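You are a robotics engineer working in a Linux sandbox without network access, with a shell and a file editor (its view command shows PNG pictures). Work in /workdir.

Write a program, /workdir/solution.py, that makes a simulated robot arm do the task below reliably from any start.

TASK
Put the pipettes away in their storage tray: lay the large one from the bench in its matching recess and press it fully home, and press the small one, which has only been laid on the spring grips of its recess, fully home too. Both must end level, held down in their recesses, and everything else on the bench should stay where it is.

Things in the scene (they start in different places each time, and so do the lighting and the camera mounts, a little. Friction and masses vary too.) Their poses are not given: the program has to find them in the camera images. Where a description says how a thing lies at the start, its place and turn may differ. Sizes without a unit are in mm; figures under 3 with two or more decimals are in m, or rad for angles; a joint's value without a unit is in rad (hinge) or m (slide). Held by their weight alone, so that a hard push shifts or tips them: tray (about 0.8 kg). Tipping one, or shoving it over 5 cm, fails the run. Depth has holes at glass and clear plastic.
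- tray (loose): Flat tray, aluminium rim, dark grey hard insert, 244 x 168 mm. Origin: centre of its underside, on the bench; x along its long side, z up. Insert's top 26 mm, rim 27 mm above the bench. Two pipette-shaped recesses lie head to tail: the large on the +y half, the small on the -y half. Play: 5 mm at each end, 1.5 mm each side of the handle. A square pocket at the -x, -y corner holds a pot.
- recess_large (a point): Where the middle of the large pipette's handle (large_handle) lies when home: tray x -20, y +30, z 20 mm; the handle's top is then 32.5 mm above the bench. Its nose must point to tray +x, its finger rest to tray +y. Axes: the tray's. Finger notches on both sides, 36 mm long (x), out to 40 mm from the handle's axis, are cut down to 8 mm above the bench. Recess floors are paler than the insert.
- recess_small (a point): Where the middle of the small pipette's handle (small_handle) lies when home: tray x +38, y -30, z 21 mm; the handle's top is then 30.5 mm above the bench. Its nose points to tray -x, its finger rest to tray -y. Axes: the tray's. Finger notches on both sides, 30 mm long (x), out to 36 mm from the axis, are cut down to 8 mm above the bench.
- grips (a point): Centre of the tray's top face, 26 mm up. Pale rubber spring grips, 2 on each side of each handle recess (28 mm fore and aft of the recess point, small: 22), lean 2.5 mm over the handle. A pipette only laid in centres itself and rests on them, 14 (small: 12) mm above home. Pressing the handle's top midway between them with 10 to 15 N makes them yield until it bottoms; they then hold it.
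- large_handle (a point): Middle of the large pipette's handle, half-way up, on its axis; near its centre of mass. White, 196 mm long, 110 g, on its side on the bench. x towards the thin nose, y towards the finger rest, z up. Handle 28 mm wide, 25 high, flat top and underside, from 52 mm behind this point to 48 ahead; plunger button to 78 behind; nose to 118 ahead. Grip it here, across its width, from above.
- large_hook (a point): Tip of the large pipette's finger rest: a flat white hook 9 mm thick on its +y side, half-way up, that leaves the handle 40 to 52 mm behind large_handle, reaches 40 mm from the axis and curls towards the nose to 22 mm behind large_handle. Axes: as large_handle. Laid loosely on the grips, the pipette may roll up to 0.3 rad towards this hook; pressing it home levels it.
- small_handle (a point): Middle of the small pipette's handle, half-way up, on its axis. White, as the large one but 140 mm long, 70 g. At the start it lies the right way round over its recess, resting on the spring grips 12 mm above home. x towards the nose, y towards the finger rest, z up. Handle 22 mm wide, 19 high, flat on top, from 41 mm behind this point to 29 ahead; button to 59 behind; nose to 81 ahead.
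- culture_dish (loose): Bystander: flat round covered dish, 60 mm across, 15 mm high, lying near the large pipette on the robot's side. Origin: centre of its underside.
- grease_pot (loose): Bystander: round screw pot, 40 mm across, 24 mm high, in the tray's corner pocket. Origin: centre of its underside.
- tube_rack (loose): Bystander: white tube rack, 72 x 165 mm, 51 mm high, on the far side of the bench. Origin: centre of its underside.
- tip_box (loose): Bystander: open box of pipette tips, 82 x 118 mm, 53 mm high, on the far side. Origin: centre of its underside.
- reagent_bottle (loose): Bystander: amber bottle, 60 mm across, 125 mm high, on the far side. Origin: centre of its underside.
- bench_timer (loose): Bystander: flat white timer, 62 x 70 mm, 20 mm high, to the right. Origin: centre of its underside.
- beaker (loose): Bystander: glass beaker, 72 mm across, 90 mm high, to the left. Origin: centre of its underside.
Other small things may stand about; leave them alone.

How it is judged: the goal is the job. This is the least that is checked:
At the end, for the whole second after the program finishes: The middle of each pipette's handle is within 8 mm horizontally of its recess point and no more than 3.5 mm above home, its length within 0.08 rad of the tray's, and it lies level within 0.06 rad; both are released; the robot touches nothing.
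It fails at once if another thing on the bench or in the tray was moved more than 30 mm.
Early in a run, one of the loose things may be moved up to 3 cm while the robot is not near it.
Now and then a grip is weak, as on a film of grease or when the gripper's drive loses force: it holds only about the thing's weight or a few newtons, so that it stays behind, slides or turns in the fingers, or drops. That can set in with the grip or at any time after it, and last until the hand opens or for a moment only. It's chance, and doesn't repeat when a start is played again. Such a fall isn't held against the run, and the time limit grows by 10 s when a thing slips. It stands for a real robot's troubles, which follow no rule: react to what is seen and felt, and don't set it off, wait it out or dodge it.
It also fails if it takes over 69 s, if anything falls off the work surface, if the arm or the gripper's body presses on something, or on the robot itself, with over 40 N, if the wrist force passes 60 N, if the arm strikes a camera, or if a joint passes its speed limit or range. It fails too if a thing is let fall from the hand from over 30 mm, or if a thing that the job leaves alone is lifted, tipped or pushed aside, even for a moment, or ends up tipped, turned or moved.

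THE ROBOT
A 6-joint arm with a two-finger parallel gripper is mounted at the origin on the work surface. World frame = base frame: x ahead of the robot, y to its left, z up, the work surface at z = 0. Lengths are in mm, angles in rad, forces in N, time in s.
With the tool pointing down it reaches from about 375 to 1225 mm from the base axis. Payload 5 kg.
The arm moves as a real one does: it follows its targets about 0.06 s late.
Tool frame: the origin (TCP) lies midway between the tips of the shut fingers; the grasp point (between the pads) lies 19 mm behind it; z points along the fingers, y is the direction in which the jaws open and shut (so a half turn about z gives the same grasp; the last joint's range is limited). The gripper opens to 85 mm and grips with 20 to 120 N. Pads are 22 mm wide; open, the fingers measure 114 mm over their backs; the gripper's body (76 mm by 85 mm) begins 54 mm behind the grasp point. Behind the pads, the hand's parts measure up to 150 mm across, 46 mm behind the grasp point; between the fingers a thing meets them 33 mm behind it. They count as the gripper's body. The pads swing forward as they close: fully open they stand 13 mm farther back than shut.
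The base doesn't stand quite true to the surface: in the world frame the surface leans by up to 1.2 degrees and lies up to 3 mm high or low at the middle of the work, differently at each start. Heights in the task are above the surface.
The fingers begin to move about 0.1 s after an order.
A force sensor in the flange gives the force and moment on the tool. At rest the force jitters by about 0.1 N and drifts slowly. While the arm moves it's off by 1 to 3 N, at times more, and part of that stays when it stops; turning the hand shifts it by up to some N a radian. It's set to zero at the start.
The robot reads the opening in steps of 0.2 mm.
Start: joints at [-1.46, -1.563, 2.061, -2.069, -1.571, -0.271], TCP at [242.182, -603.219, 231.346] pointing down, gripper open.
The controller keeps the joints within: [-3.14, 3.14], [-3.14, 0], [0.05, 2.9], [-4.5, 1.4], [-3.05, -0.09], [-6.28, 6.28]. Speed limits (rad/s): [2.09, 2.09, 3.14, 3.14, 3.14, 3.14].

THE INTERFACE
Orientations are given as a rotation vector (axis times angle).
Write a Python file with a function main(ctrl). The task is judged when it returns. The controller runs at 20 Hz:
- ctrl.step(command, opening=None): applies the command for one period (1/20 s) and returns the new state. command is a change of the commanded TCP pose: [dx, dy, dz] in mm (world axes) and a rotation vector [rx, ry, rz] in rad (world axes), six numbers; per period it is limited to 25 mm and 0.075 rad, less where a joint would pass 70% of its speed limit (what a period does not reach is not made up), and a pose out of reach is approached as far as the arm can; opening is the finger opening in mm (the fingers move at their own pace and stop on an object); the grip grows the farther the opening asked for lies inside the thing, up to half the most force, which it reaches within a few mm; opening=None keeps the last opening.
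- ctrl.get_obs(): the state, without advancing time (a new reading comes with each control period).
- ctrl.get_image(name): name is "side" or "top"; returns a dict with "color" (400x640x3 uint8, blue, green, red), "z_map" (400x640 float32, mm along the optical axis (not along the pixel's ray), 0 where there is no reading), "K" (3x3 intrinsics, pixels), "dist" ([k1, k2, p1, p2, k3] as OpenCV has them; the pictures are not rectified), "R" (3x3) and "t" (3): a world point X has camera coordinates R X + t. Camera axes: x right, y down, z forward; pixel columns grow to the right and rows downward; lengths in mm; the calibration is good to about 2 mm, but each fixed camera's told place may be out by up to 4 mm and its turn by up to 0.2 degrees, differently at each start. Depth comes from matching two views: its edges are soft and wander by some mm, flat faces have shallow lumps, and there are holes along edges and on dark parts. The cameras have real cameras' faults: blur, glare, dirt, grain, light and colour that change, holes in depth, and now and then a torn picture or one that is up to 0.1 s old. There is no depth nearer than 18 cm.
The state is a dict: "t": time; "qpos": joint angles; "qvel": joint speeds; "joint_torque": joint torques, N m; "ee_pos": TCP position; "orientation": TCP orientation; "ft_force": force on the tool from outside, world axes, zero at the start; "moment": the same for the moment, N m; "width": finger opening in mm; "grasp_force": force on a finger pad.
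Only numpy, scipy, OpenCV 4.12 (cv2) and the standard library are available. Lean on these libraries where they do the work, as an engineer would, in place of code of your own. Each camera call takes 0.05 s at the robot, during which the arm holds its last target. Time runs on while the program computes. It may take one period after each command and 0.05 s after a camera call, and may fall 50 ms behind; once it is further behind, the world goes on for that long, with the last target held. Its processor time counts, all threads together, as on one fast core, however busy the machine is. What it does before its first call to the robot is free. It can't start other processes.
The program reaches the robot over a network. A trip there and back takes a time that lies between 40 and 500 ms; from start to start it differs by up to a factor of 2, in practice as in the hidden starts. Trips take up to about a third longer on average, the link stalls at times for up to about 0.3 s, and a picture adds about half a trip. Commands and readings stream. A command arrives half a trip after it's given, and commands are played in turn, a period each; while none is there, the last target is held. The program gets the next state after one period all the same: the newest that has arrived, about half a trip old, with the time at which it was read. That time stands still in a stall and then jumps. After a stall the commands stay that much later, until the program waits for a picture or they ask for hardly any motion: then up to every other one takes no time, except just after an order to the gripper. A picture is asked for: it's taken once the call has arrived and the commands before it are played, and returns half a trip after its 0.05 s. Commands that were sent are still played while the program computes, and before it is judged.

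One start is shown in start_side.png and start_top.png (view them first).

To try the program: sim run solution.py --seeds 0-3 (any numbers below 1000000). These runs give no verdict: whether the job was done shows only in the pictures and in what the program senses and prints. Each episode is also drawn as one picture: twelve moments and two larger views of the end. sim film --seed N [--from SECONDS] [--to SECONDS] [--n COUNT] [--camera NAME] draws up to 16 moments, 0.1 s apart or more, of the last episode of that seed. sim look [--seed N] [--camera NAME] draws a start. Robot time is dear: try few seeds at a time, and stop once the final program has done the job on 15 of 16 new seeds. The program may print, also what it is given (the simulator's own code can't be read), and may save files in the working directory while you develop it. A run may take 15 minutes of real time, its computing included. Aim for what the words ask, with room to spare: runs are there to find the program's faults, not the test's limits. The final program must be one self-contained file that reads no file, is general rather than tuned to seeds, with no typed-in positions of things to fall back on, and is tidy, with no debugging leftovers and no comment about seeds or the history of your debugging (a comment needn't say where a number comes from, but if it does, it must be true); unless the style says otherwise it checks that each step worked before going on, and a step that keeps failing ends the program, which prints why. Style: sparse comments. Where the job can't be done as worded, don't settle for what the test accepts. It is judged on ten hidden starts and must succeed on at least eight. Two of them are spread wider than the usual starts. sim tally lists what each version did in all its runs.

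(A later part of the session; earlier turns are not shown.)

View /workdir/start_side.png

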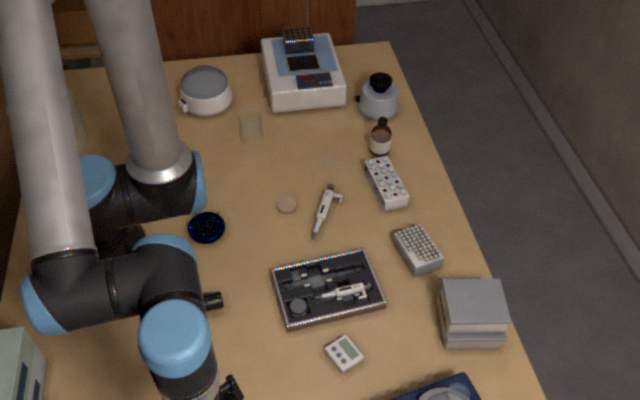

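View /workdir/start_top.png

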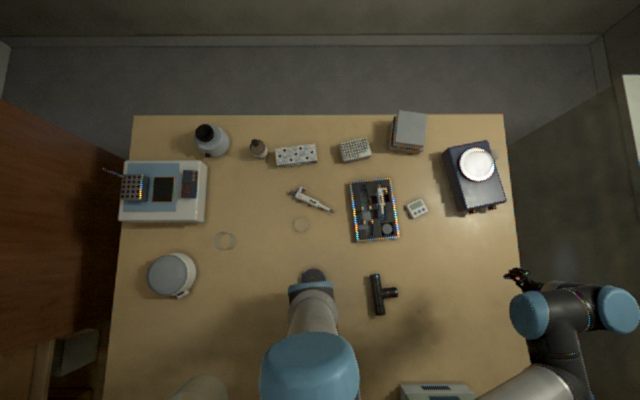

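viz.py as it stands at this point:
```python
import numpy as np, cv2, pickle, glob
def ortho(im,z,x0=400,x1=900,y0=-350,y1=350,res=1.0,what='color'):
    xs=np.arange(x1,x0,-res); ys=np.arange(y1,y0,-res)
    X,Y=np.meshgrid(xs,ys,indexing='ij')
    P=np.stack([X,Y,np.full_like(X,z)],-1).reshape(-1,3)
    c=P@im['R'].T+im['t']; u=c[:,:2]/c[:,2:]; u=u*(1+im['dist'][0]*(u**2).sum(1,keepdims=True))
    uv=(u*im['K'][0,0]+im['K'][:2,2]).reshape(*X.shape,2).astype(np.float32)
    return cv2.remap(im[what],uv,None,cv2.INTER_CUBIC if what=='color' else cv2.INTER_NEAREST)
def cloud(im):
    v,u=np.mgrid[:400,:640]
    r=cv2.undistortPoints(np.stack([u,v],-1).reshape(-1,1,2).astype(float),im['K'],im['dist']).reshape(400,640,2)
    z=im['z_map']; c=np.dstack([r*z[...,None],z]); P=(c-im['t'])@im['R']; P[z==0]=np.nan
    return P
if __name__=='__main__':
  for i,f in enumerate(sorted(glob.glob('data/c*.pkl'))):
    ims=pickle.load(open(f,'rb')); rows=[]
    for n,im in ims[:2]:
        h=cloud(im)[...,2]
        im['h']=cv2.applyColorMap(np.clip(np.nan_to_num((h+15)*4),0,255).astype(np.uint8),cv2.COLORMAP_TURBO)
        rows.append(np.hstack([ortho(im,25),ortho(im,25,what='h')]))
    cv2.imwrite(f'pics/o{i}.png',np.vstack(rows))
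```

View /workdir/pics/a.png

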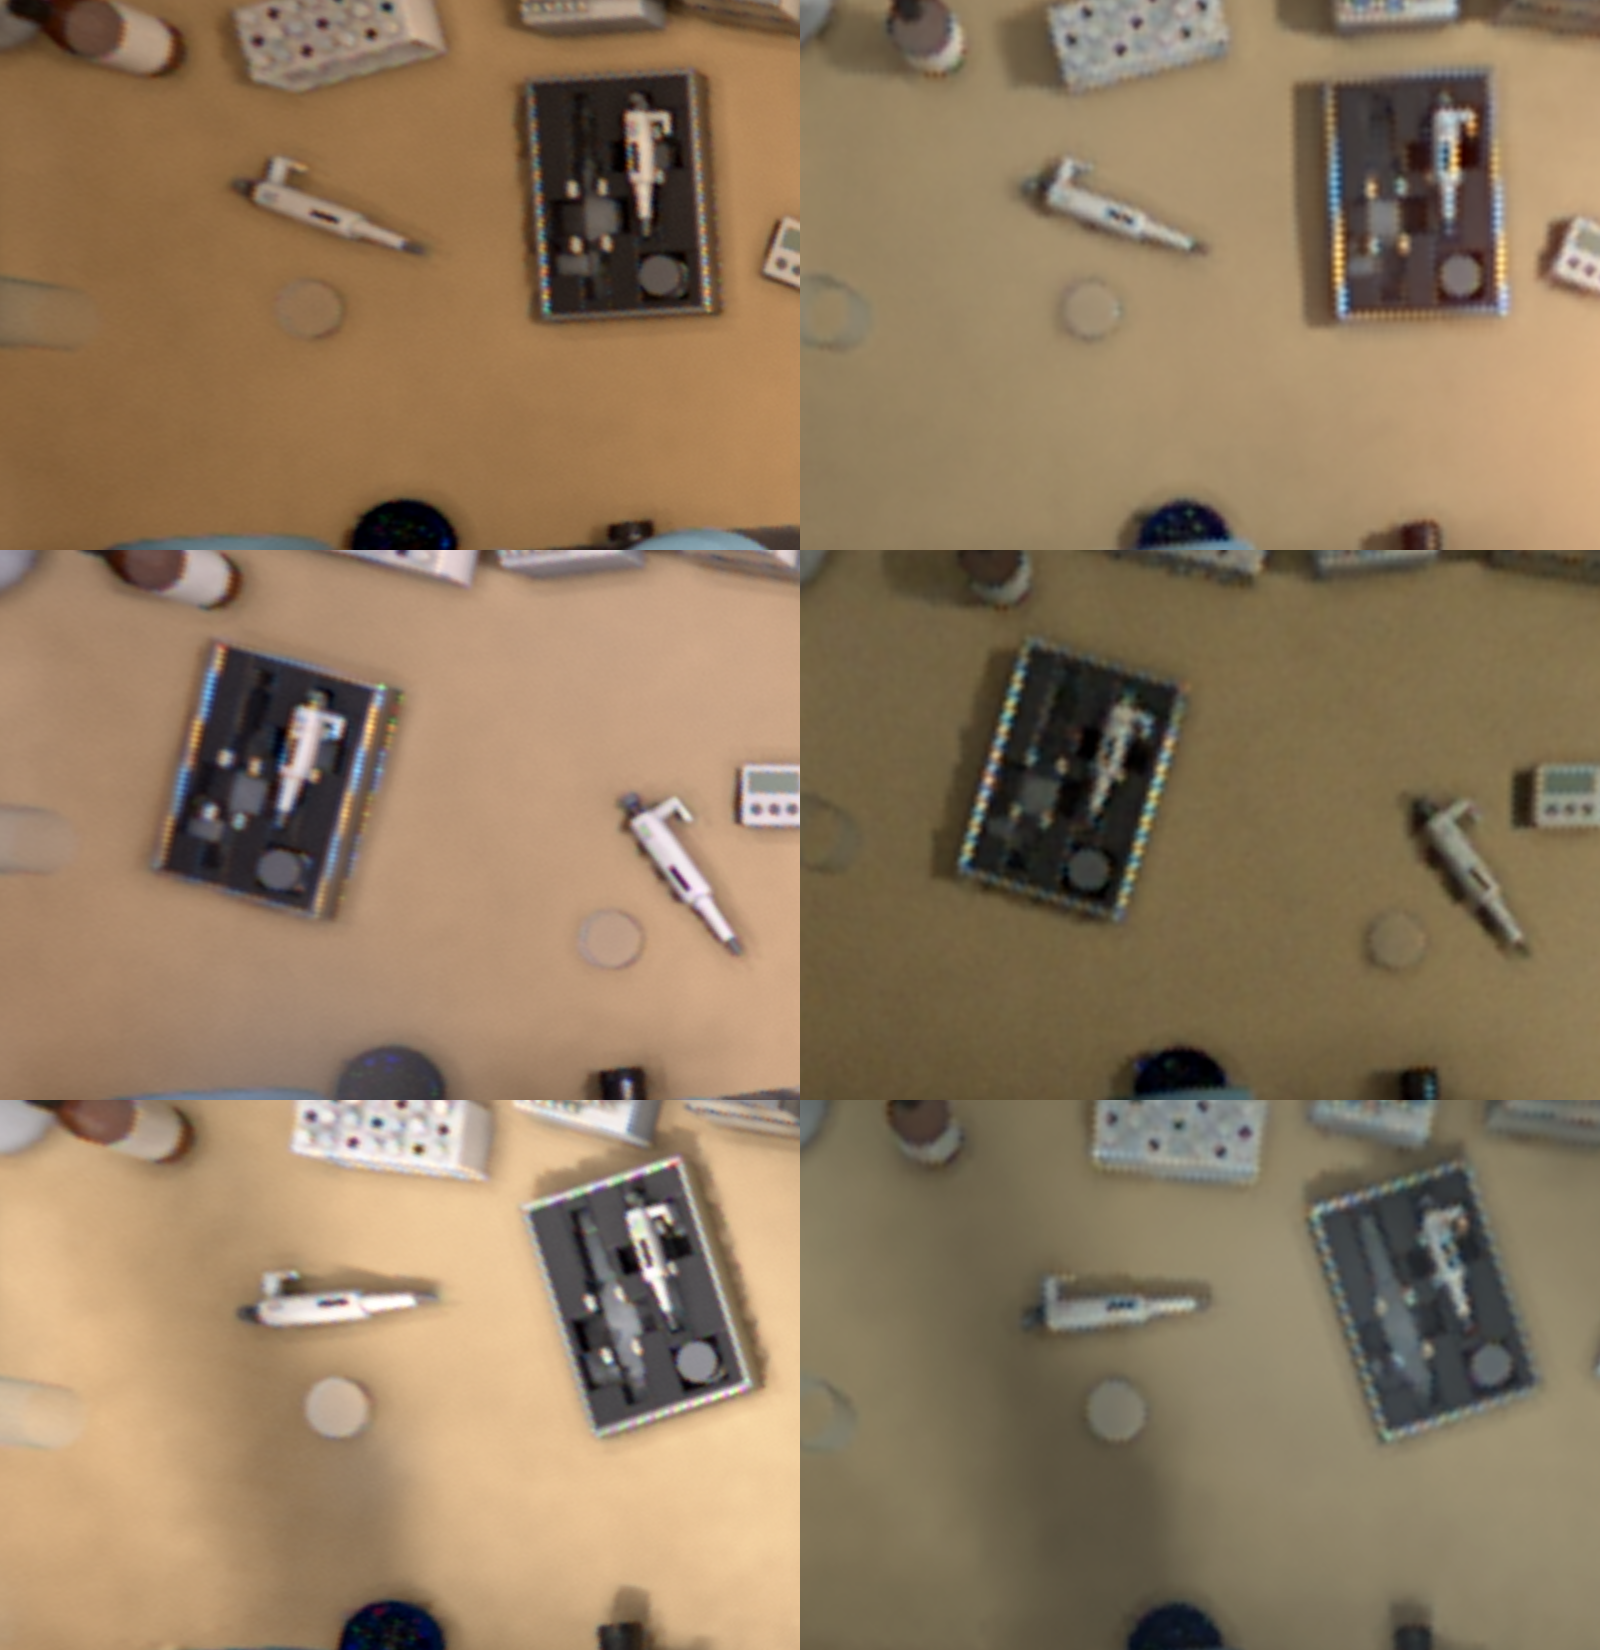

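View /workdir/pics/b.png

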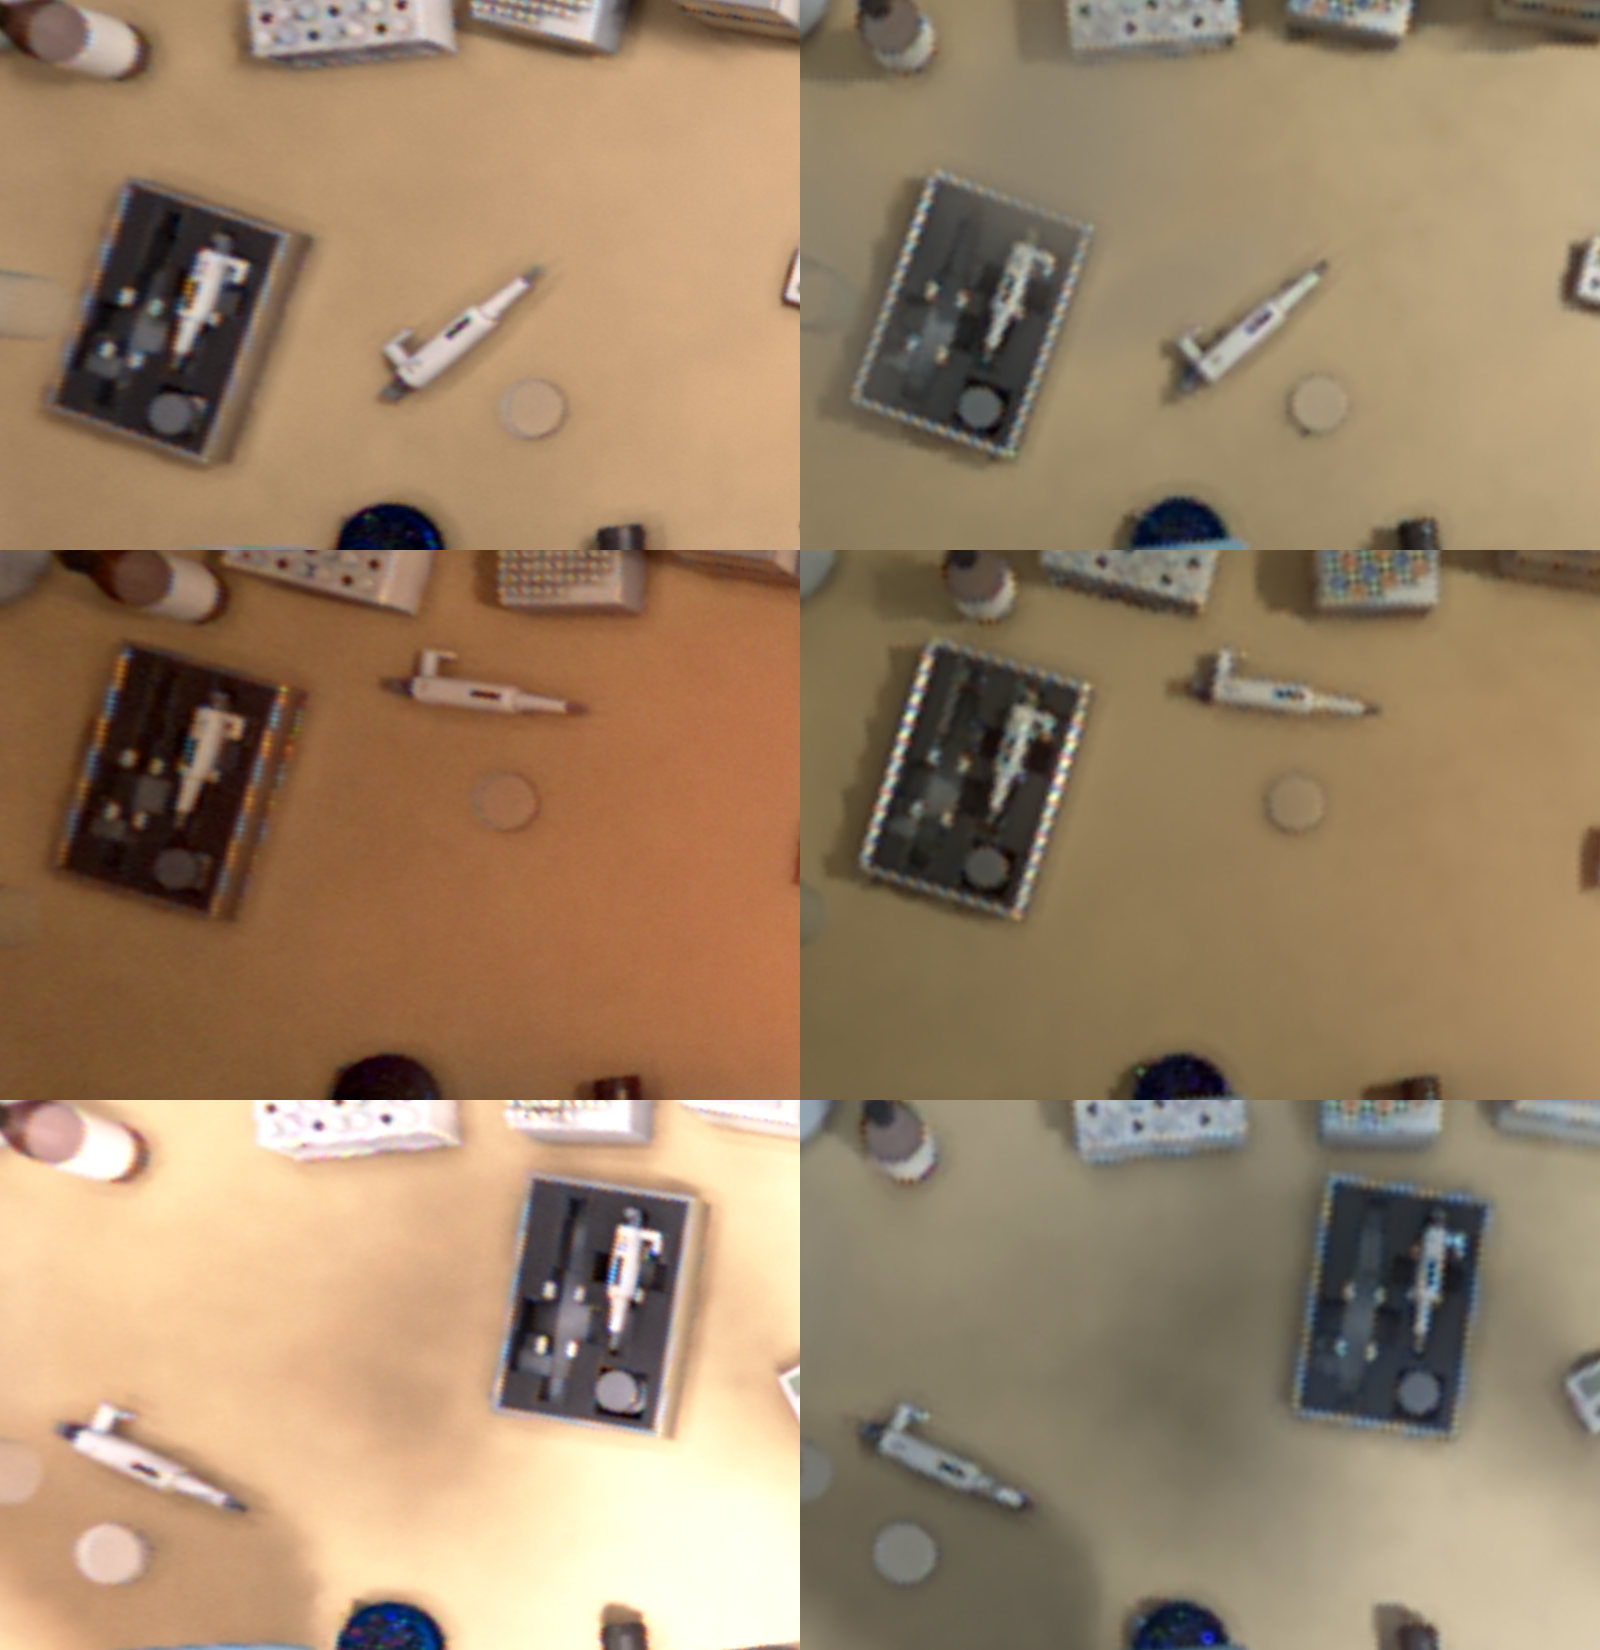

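```bash
cd /workdir; sim look --seed 2 --camera foo; sim look --seed 2; sim film --seed 2 --n 2; ls pics
```

```text
picture: /workdir/pics/look_2.png
picture: /workdir/pics/part_0_2.png
a.png
b.png
look_2.png
o0.png
o1.png
o2.png
o3.png
o4.png
o5.png
part_0_2.png
refused: cameras: side, top
```

View /workdir/pics/look_2.png

View /workdir/pics/part_0_2.png

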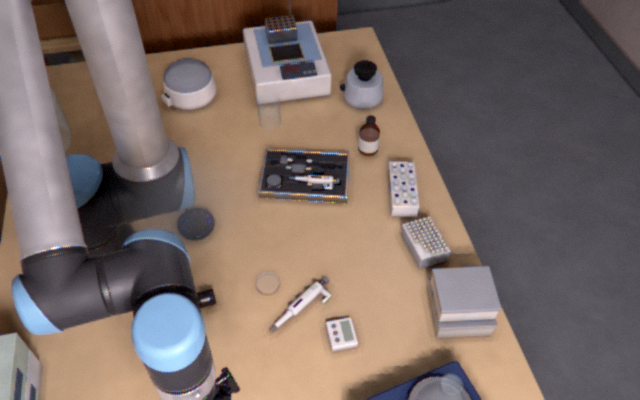

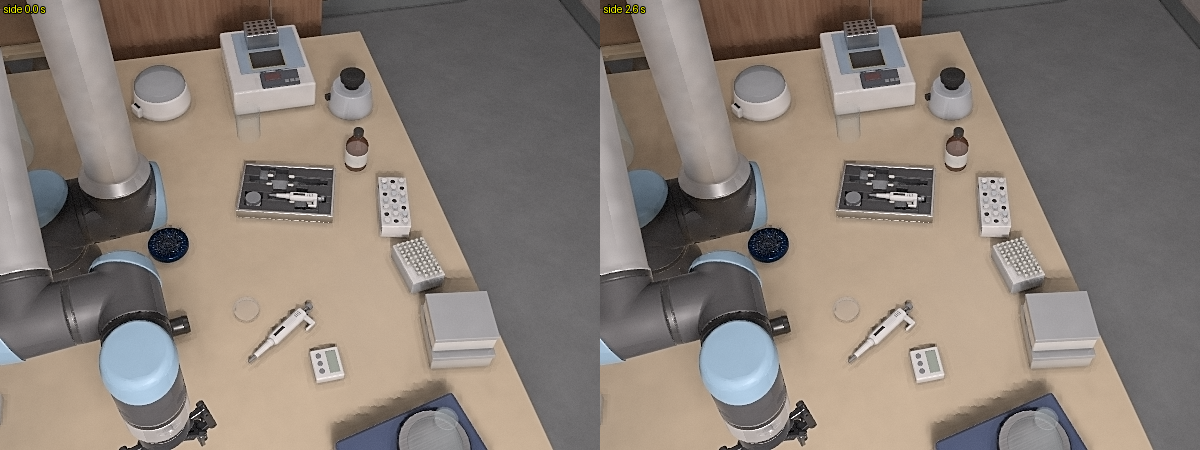

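```bash
cd /workdir; cat > v3.py <<'E'
from viz import *
def plane(im):
    P=cloud(im).reshape(-1,3); P=P[(P[:,0]>300)&(P[:,0]<850)&(abs(P[:,1])<420)&(abs(P[:,2])<30)]
    A=np.c_[np.ones(len(P)),P[:,0]-550,P[:,1]]; k=np.ones(len(P),bool)
    for t in (12,8,6,6,6):
        c=np.linalg.lstsq(A[k],P[k,2],rcond=None)[0]; k=abs(A@c-P[:,2])<t
    return c,(A@c-P[:,2])[k].std()
for i,f in enumerate(sorted(glob.glob('data/c*.pkl'))):
    ims=pickle.load(open(f,'rb'))
    for n,im in ims[:4]:
        c,s=plane(im); print(i,n,np.round(c*[1,1000,1000],2),round(s,2))
ims=pickle.load(open(sorted(glob.glob('data/c*.pkl'))[2],'rb'))
r=[]
for n in ('side','top'):
    L=[im for m,im in ims if m==n]
    im=dict(L[0]); im['color']=np.mean([x['color'] for x in L],0).astype(np.uint8)
    r.append(ortho(im,25,450,760,-380,190,.35))
cv2.imwrite('pics/a.png',np.vstack(r))
E
python3 v3.py
```

View /workdir/pics/a.png

```text
0 side [-7.24 22.2   3.32] 2.96
0 top [-1.57 21.53  3.02] 3.14
0 side [-7.38 20.87  2.67] 2.94
0 top [-1.73 20.88  2.99] 3.11
1 side [-7.08  9.51 16.47] 2.94
1 top [ 1.93  5.57 13.83] 3.1
1 side [-7.58  9.97 14.31] 2.97
1 top [ 1.76  6.2  13.29] 3.12
2 side [ -4.1  -15.76  -1.97] 2.98
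2 top [ -2.32 -16.22   1.83] 3.14
2 side [ -3.51 -16.49  -0.17] 2.99
2 top [ -2.6  -17.41   1.74] 3.13
3 side [ 2.46 -1.97 15.49] 2.93
3 top [ 4.26 -0.28 12.89] 3.07
3 side [ 2.86 -1.21 14.79] 2.97
3 top [ 3.92 -0.34 12.98] 3.09
4 side [  5.53 -14.78  -0.53] 2.95
4 top [ -4.36 -11.46  -2.94] 3.11
4 side [  5.77 -13.41  -0.71] 2.97
4 top [ -4.15 -12.3   -2.36] 3.12
5 side [ 1.29 -2.77 20.28] 2.95
5 top [-2.81  0.17 17.29] 3.08
5 side [ 1.3  -2.21 21.48] 2.97
5 top [-2.74 -1.31 17.44] 3.09
```

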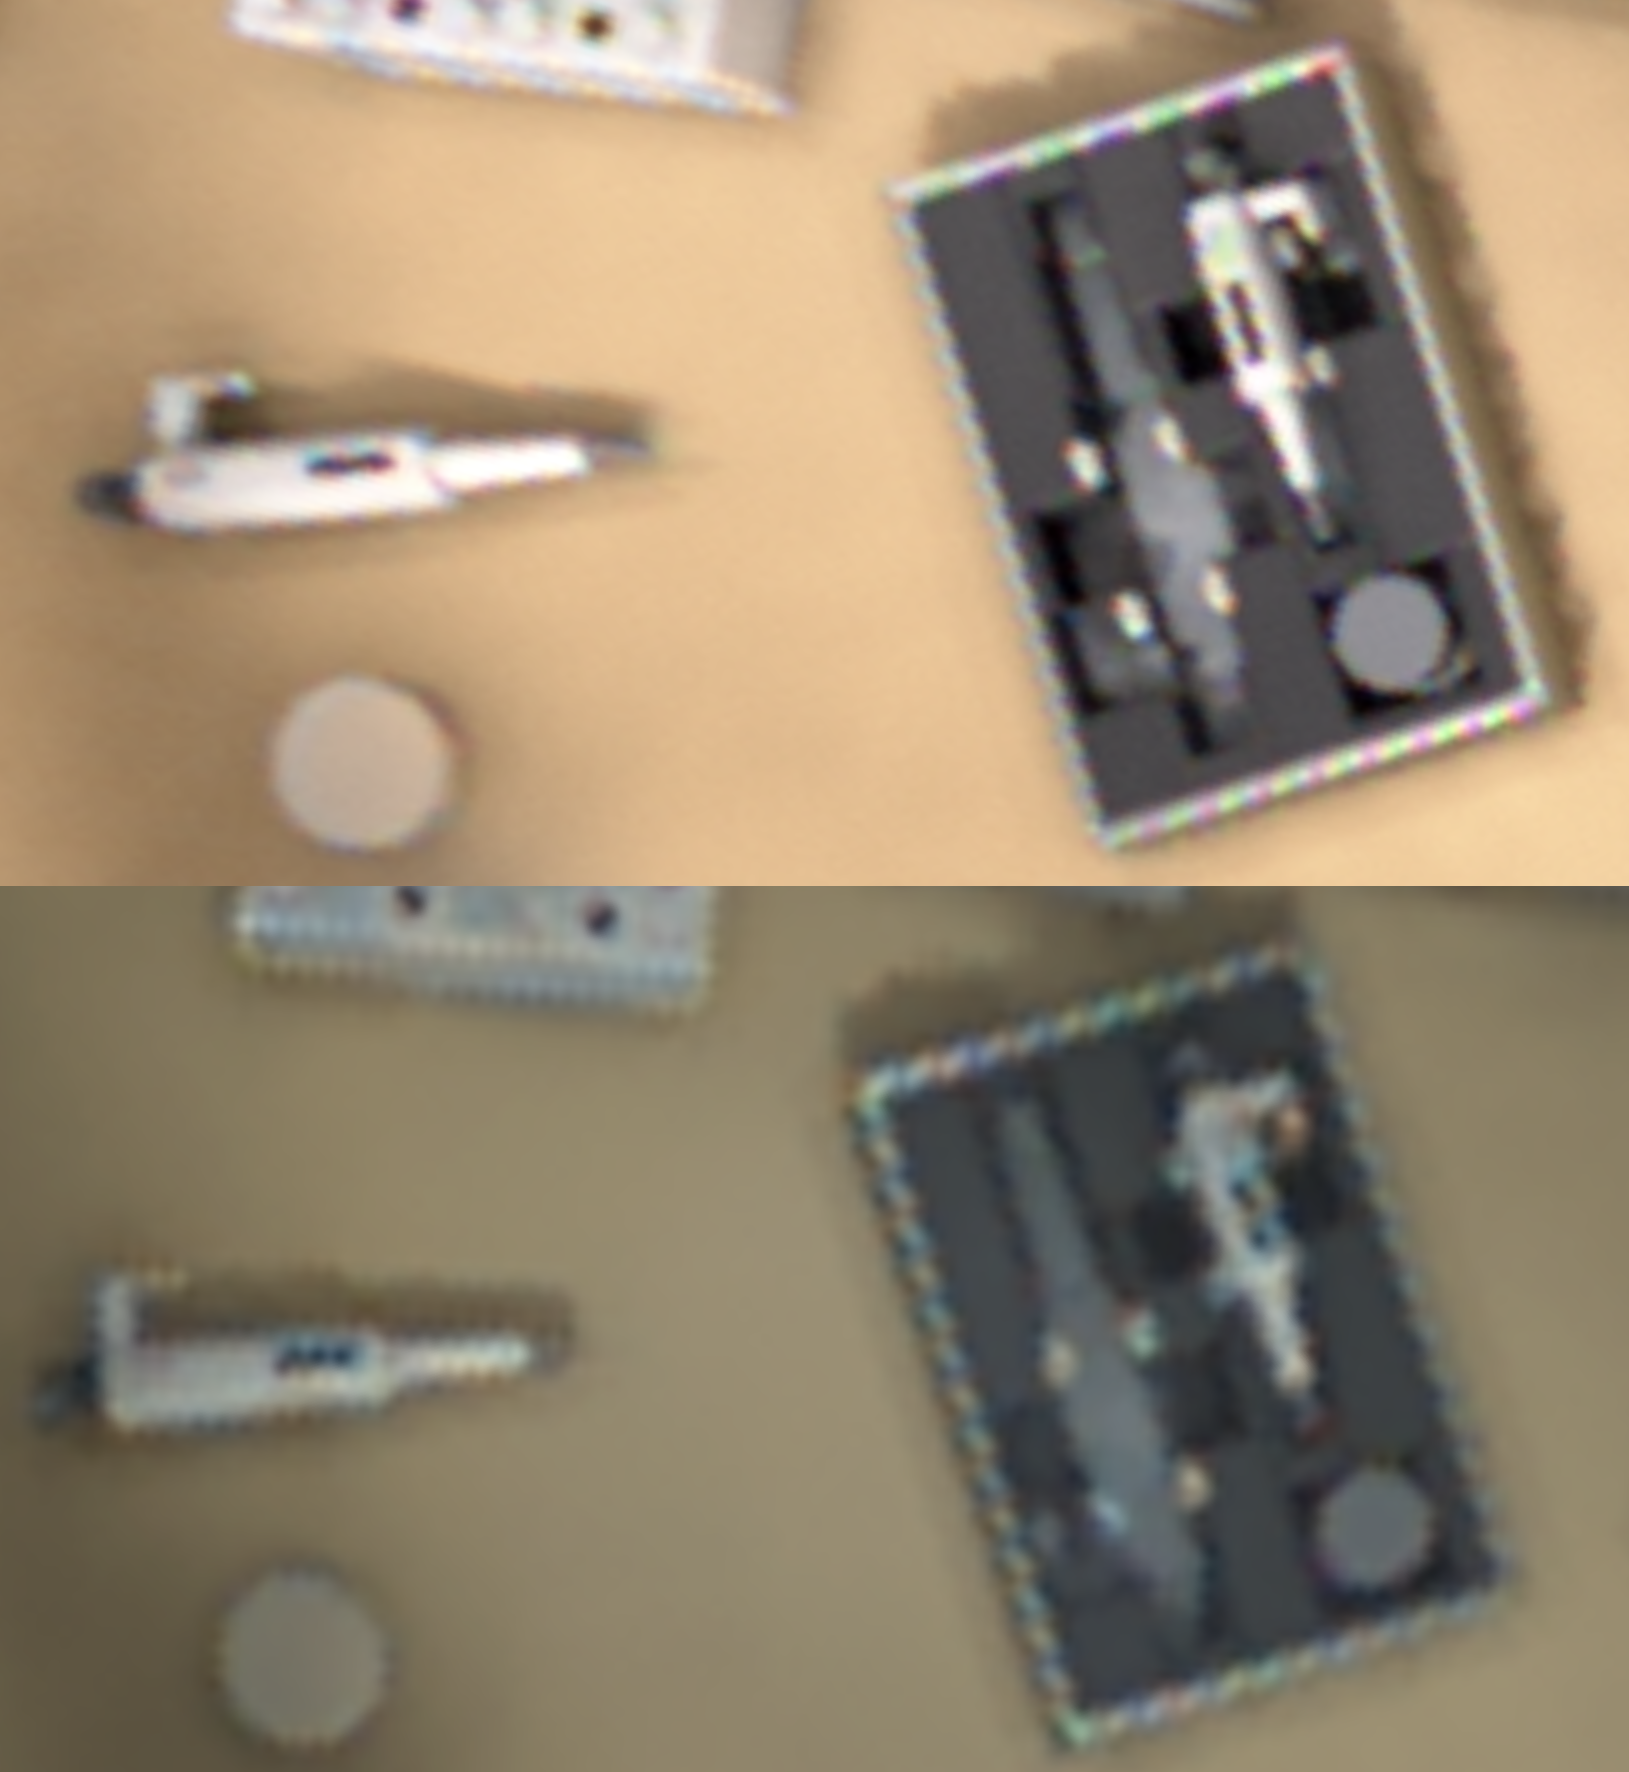

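```bash
cd /workdir; cat > per.py <<'E'
import itertools

import cv2
import numpy as np
from scipy.optimize import least_squares
from scipy.spatial.transform import Rotation

cv2.setNumThreads(1)

# Lengths in mm. Poses are 4x4 matrices in the bench frame (z = 0 on the bench).
AREA = (260.0, 860.0, -460.0, 460.0)  # searched part of the bench: x range, y range
CELL = 4.0
INSERT_TOP = 26.0
RECESS_LARGE = (-20.0, 30.0, 20.0)
RECESS_SMALL = (38.0, -30.0, 21.0)


def pose(x=0.0, y=0.0, z=0.0, yaw=0.0, pitch=0.0, roll=0.0):
    T = np.eye(4)
    T[:3, :3] = Rotation.from_euler("ZYX", [yaw, pitch, roll]).as_matrix()
    T[:3, 3] = x, y, z
    return T


def apply(T, points):
    return np.asarray(points, float) @ T[:3, :3].T + T[:3, 3]


def heading(T):
    return np.arctan2(T[1, 0], T[0, 0])


def wrap(angle, period=2 * np.pi):
    return (angle + period / 2) % period - period / 2


# A model is a list of (shade, corner points of a convex piece), painted in order.

def box(xs, ys, zs):
    return np.array(list(itertools.product(xs, ys, zs)), float)


def cone(x0, r0, x1, r1):
    a = np.arange(12) * np.pi / 6
    return np.array([(x, r * np.cos(b), r * np.sin(b)) for x, r in ((x0, r0), (x1, r1)) for b in a])


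def large_model(ch=6,n0=9.5,n1=5.5,nx=98,t0=4.5,t1=3.5,b=8,bx=-62,d0=10,d1=38,dw=3.5,hy=34,bs=4):
    xs=(-52,48)
    return [
        (1, cone(-78, b, bx, b)), (1, cone(bx, bs, -52, bs)), (2, cone(nx, t0, 118, t1)),
        (3, box((-52, -40), (10, 40), (-4.5, 4.5))), (3, box((-40, -22), (hy, 40), (-4.5, 4.5))),
        (4, cone(48, n0, nx, n1)),
        (5, np.vstack([box(xs, (-14, 14), (ch-12.5, 12.5-ch)), box(xs, (ch-14, 14-ch), (-12.5, 12.5))])),
        (6, box(xs, (ch-14, 14-ch), (12.5,))), (7, box((d0, d1), (-dw, dw), (12.5,)))]

LARGE=large_model()
SMALL = [(1, cone(29, 7.5, 66, 4.5)), (1, box((-41, 29), (-11, 11), (-7, 7))),
         (1, box((-41, -31), (0, 31), (-3.5, 3.5)))]


def tray_model(w=3.5):
    X,Y=122,84
    parts=[]
    for i,(sx,sy) in enumerate(((1,0),(-1,0),(0,1),(0,-1))):
        if sx: c=[(sx*X,-Y),(sx*X,Y),(sx*(X+20),Y+20),(sx*(X+20),-Y-20)]
        else: c=[(-X,sy*Y),(X,sy*Y),(X+20,sy*(Y+20)),(-X-20,sy*(Y+20))]
        parts.append((i+1,np.array([(x,y,27.) for x,y in c])))
    parts.append((5,box((-X,X),(-Y,Y),(27,))))
    parts.append((6,box((w-X,X-w),(w-Y,Y-w),(26.7,))))
    return parts
TRAY=tray_model()


def depth_points(image, stride=2):
    v, u = np.mgrid[:400:stride, :640:stride]
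    z = image["z_map"][v, u].ravel()
    pixels = np.stack([u, v], -1).reshape(-1, 1, 2)[z > 0].astype(np.float32)
    rays = cv2.undistortPoints(pixels, image["K"], image["dist"]).reshape(-1, 2)
    z = z[z > 0, None]
    return (np.hstack([rays * z, z]) - image["t"]) @ image["R"]


def bench_plane(images):
    """Height of the bench at the middle of the area, and its slopes along x and y."""
    P = np.vstack([depth_points(image, 3) for image in images])
    P = P[(abs(P[:, 0] - 560) < 280) & (abs(P[:, 1]) < 420) & (abs(P[:, 2]) < 30)]
    A = np.c_[np.ones(len(P)), P[:, 0] - 560, P[:, 1]]
    near = np.ones(len(P), bool)
    for band in (12, 8, 6, 6, 6):
        plane = np.linalg.lstsq(A[near], P[near, 2], rcond=None)[0]
        near = abs(A @ plane - P[:, 2]) < band
    return plane


def bench_frame(plane):
    height, slope_x, slope_y = plane
    return pose(560, 0, height, 0, -slope_x, slope_y) @ pose(-560)


class View:
    """Averaged pictures of one camera, with its geometry in the bench frame."""

    def __init__(self, images, frame):
        self.images, self.frame = images, frame
        self.color = np.median([image["color"] for image in images], 0).astype(np.float32)
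        self.K, self.dist = images[0]["K"], images[0]["dist"]
        self.R = images[0]["R"] @ frame[:3, :3]
        self.t = images[0]["R"] @ frame[:3, 3] + images[0]["t"]
        self.grey = self.color @ np.float32([0.25, 0.5, 0.25])
        self.blue = self.color[..., 0].copy()

    def project(self, points):
        c = points @ self.R.T + self.t
        u = c[..., :2] / c[..., 2:]
        u = u * (1 + self.dist[0] * (u * u).sum(-1, keepdims=True))
        return u * self.K[[0, 1], [0, 1]] + self.K[:2, 2]

    def plan(self, picture, z):
        """The picture resampled on the area's grid at height z (rows along y, columns along x)."""
        uv = self.project(np.dstack([GRID, np.full(GRID.shape[:2], z)])).astype(np.float32)
        return cv2.remap(picture, uv, None, cv2.INTER_LINEAR, borderMode=cv2.BORDER_REPLICATE)

    def points(self):
        return apply(np.linalg.inv(self.frame), depth_points(self.images[-1], 1))


GRID = np.dstack(np.meshgrid(np.arange(*AREA[:2], CELL), np.arange(*AREA[2:], CELL)))


def height_map(views):
    P = np.vstack([view.points() for view in views])
    P = P[P[:, 2] < 160]
    edges = [np.arange(lo, hi + 1, CELL) - CELL / 2 for lo, hi in (AREA[2:], AREA[:2])]
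    count, total = (cv2.GaussianBlur(np.histogram2d(P[:, 1], P[:, 0], edges, weights=w)[0], (0, 0), 0.7)
                    for w in (None, P[:, 2]))
    return (total / (count + 0.02)).astype(np.float32)


def stencil(pieces, centre, size, ground=0.0):
    """Plan view of (value, convex piece) pairs on a grid of `size` cells about `centre`."""
    canvas = np.full((size[1] * 4, size[0] * 4), ground, np.float32)
    for value, points in pieces:
        uv = ((points[:, :2] - centre) / CELL + np.array(size) / 2) * 4 - 0.5
        cv2.fillConvexPoly(canvas, cv2.convexHull(np.round(uv).astype(np.int32)), float(value))
    return cv2.GaussianBlur(cv2.resize(canvas, size, interpolation=cv2.INTER_AREA), (0, 0), 0.8)


def search(pairs, centre, turns, allowed=None):
    """Best (score, x, y, yaw) by normalised correlation of (map, stencil) pairs."""
    rows, cols = GRID.shape[:2]
    side = int(np.hypot(rows, cols))
    corner = (np.array(pairs[0][1].shape[::-1]) - 1) / 2
    best = (-np.inf,)
    for yaw in np.arange(turns) * 2 * np.pi / turns:
        R = pose(yaw=yaw)[:2, :2]
        M = np.c_[R, np.array([cols, rows]) / 2 - R @ [side / 2, side / 2]]
        flags = cv2.INTER_LINEAR | cv2.WARP_INVERSE_MAP
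        score = sum(cv2.matchTemplate(cv2.warpAffine(image, M, (side, side), flags=flags, borderMode=cv2.BORDER_REFLECT), shape, cv2.TM_CCOEFF_NORMED)
                    for image, shape in pairs) / len(pairs)
        M[:, 2] += R @ (corner - np.array(centre) / CELL)
        mask = np.ones((rows, cols), np.uint8) if allowed is None else allowed.astype(np.uint8)
        mask = cv2.warpAffine(mask, M, score.shape[::-1], flags=cv2.WARP_INVERSE_MAP)
        _, top, _, where = cv2.minMaxLoc(score, mask)
        if top > best[0]:
            best = (top, *(M @ [*where, 1] * CELL + GRID[0, 0]), yaw)
    return best


class Patch:
    """A part of a picture, to be explained by a model whose shades are free."""
    FINE = 4

    def __init__(self, view, picture, model, T, keep, drop=(), backdrop=None):
        self.view, self.model = view, model
        uv = view.project(apply(T, np.vstack(keep)))
        self.low = np.clip(np.floor(uv.min(0)).astype(int) - 4, 0, [630, 390])
        high = np.clip(np.ceil(uv.max(0)).astype(int) + 5, self.low + 10, [640, 400])
        self.size = tuple(high - self.low)
        self.window = np.s_[self.low[1]:high[1], self.low[0]:high[0]]
        self.cell = np.kron(np.arange(np.prod(self.size)).reshape(self.size[::-1]), np.ones((self.FINE,) * 2, int))
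        zone = self.paint([(1, p) for p in keep] + [(0, p) for p in drop], T)
        self.mask = zone[2::self.FINE, 2::self.FINE] > 0
        self.seen = cv2.GaussianBlur(picture[self.window], (0, 0), 0.7)[self.mask]
        self.spread = self.seen.std() + 1e-6
        self.backdrop = None if backdrop is None else cv2.GaussianBlur(backdrop[self.window], (0, 0), 0.7)[self.mask]
        v, u = np.nonzero(self.mask)
        self.ramp = np.c_[u / self.size[0] - 0.5, v / self.size[1] - 0.5]

    def paint(self, model, T):
        canvas = np.zeros(self.cell.shape, np.uint8)
        for shade, points in model:
            uv = (self.view.project(apply(T, points)) - self.low + 0.5) * self.FINE - 0.5
            cv2.fillConvexPoly(canvas, cv2.convexHull(np.round(uv * 16).astype(np.int32)), shade, shift=4)
        return canvas

    def misfit(self, T):
        n = max(shade for shade, _ in self.model) + 1
        cover = np.bincount((self.cell * n + self.paint(self.model, T)).ravel(), minlength=np.prod(self.size) * n)
        cover = cover.reshape(*self.size[::-1], n).astype(np.float32) / self.FINE ** 2
        A = cv2.GaussianBlur(cover, (0, 0), BLUR)[self.mask].astype(float)
        extra = [self.ramp * A[:, :1], self.ramp]
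        if self.backdrop is not None:
            extra.append(self.backdrop[:, None] / 100 * A[:, :1])
        A = np.hstack([A, *extra])
        self.shades = np.linalg.solve(A.T @ A + 1e-3 * np.eye(A.shape[1]), A.T @ self.seen)
        self.pred=A@self.shades
        return (A @ self.shades - self.seen) / self.spread

BLUR=1.0
STEP = dict(x=1.0, y=1.0, z=1.0, yaw=0.01, pitch=0.01, roll=0.05)


def refine(patches, T, free):
    """Pose that best explains the patches, moved from T along its `free` axes, and the share left unexplained."""
    def moved(p):
        return T @ pose(**{axis: value * STEP[axis] for axis, value in zip(free, p)})

    def misfit(p):
        return np.concatenate([patch.misfit(moved(p - 5)) for patch in patches])

    def slopes(p):
        return np.array([misfit(p + d) - misfit(p - d) for d in 0.5 * np.eye(len(p))]).T

    fit = least_squares(misfit, np.full(len(free), 5.0), slopes, loss="soft_l1", f_scale=0.3, xtol=5e-3, ftol=1e-3, max_nfev=12)
    return moved(fit.x - 5), np.mean(fit.fun ** 2)


def tray_patch(view, T):
    return Patch(view, view.grey, TRAY, T, [box((-130, 130), (-92, 92), (27,))], [box((-110, 110), (-74, 74), (27,))])

def large_zone(m):
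    return [box((-78-m, 50), (-14-m, 14+m), (-12, 12)), box((48, 118+m), (-8-m, 8+m), (-6, 6)), box((-52-m, -22+m), (0, 40+m), (-5, 5))]


def search_tray(views, heights):
    size=(72,54)
    small=[(1.3,apply(pose(*RECESS_SMALL[:2],yaw=np.pi),p)) for _,p in SMALL]
    look=stencil([(0,box((-119,119),(-81,81),(0,)))]+small,(0,0),size,1.0)
    shape=stencil([(1,box((-122,122),(-84,84),(0,)))],(0,0),size)
    grey=sum(np.log(v.plan(v.grey,INSERT_TOP)+20) for v in views)
    return search([(grey,look),(np.clip(heights,0,45),shape)],(0,0),60)

def search_large(views, heights, allowed):
    size=(58,24); c=(20,8)
    look=stencil([((0,-.5,0,1,1,1,1,0)[s],p) for s,p in LARGE],c,size)
    shape=stencil([(p[:,2].max()+12.5,p) for s,p in LARGE],c,size)
    blue=sum(np.log(v.plan(v.blue,18)+20) for v in views)
    return search([(blue,look),(np.clip(heights,0,60),shape)],c,60,allowed)
E
cat > t1.py <<'E'
from per import *
import pickle,glob,time
def show(p,T):
    p.misfit(T); o=[]
    for a in (p.seen,p.pred):
        m=np.zeros(p.mask.shape); m[p.mask]=a; o.append(m)
    o=np.hstack(o); s=min(400/o.shape[1],230/o.shape[0]); o=cv2.resize(o,None,fx=s,fy=s,interpolation=cv2.INTER_NEAREST)
    c=np.zeros((230,400),np.uint8); c[:o.shape[0],:o.shape[1]]=np.clip(o*255/o.max(),0,255); return c
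def f3(T): return np.round([T[0,3],T[1,3],T[2,3],heading(T)*100],1)
if __name__=='__main__':
  rows=[]
  for f in sorted(glob.glob('data/c*.pkl')):
    ims=pickle.load(open(f,'rb')); t=time.process_time()
    V=[]
    for n in('side','top'):
        L=[im for m,im in ims if m==n][:3]; V.append(View(L,bench_frame(bench_plane(L))))
    H=height_map(V); t1=time.process_time()
    s=search_tray(V,H); T=pose(s[1],s[2],0,s[3]); t2=time.process_time()
    l=apply(np.linalg.inv(T),np.dstack([GRID,GRID[...,:1]*0])); out=(abs(l[...,0])>122)|(abs(l[...,1])>84)
    s2=search_large(V,H,out); P=pose(s2[1],s2[2],12.5,s2[3]); t3=time.process_time()
    print(np.round(s,2),np.round(s2,2)); r=[]
    for v in V:
        A=T
        for k in range(2):
            p=tray_patch(v,A); A,e=refine([p],A,('x','y','yaw'))
        r.append(show(p,A))
        B=P
        for k in range(2):
            q=Patch(v,v.blue,LARGE,B,large_zone(8)); B,e2=refine([q],B,('x','y','yaw'))
        r.append(show(q,B))
        print('   ',f3(A),round(e,2),f3(B),round(e2,2),np.round(B[:2,3]-A[:2,3],1))
    print('  t',np.round(np.diff([t,t1,t2,t3,time.process_time()]),2))
    rows.append(np.hstack(r))
  cv2.imwrite('pics/a.png',np.vstack(rows))
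E
OMP_NUM_THREADS=1 python3 t1.py
```

View /workdir/pics/a.png

```text
[ 8.1000e-01  6.0864e+02 -2.1409e+02  1.0000e-01] [  0.84 592.09 105.23   4.4 ]
    [ 607.2 -214.4    0.     6.3] 0.45 [ 594.   104.5   12.5 -192.6] 0.13 [-13.2 318.9]
    [ 605.5 -213.8    0.     5.1] 0.28 [ 591.2  101.5   12.5 -190.3] 0.11 [-14.4 315.3]
  t [0.45 0.35 0.34 0.36]
[  0.83 572.88 136.71   5.97] [   0.71  492.38 -264.2     3.77]
    [572.4 137.1   0.  -28.8] 0.4 [ 492.1 -255.7   12.5 -252. ] 0.15 [ -80.4 -392.8]
    [573.1 130.2   0.  -30.2] 0.38 [ 490.2 -265.3   12.5 -250.2] 0.13 [ -83.  -395.5]
  t [0.68 0.4  0.3  0.35]
[ 7.9000e-01  6.0254e+02 -2.2801e+02  3.1000e-01] [  0.79 591.53 101.85   4.82]
    [ 604.6 -233.2    0.    31. ] 0.24 [ 597.3   98.7   12.5 -150.5] 0.11 [ -7.3 331.9]
    [ 603.  -226.1    0.    30.5] 0.22 [ 593.8  103.2   12.5 -149.9] 0.08 [ -9.1 329.3]
  t [0.89 0.39 0.34 0.38]
[  0.83 481.1  229.62   5.97] [  0.87 458.77 -40.01   5.45]
    [480.8 227.7   0.  -33.6] 0.18 [459.4 -38.3  12.5 -88.2] 0.16 [ -21.4 -266. ]
    [486.5 227.7   0.  -34.8] 0.22 [464.  -40.9  12.5 -85.9] 0.09 [ -22.6 -268.6]
  t [0.21 0.36 0.37 0.34]
[  0.82 573.44 229.06   5.97] [  0.87 659.77 -64.78   4.61]
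    [571.9 228.4   0.  -28.3] 0.25 [ 656.9  -65.1   12.5 -168.3] 0.14 [  85.1 -293.5]
    [574.2 226.9   0.  -30.3] 0.35 [ 658.2  -66.5   12.5 -168.5] 0.12 [  83.9 -293.4]
  t [0.34 0.41 0.42 0.37]
[   0.83  598.24 -191.04    6.18] [  0.83 439.35 274.83   4.29]
    [ 595.8 -191.3    0.   -14.7] 0.14 [ 439.5  271.3   12.5 -199.8] 0.14 [-156.4  462.5]
    [ 595.6 -193.6    0.   -15.8] 0.17 [ 440.4  270.4   12.5 -198.9] 0.1 [-155.2  464. ]
  t [0.29 0.34 0.32 0.29]
```

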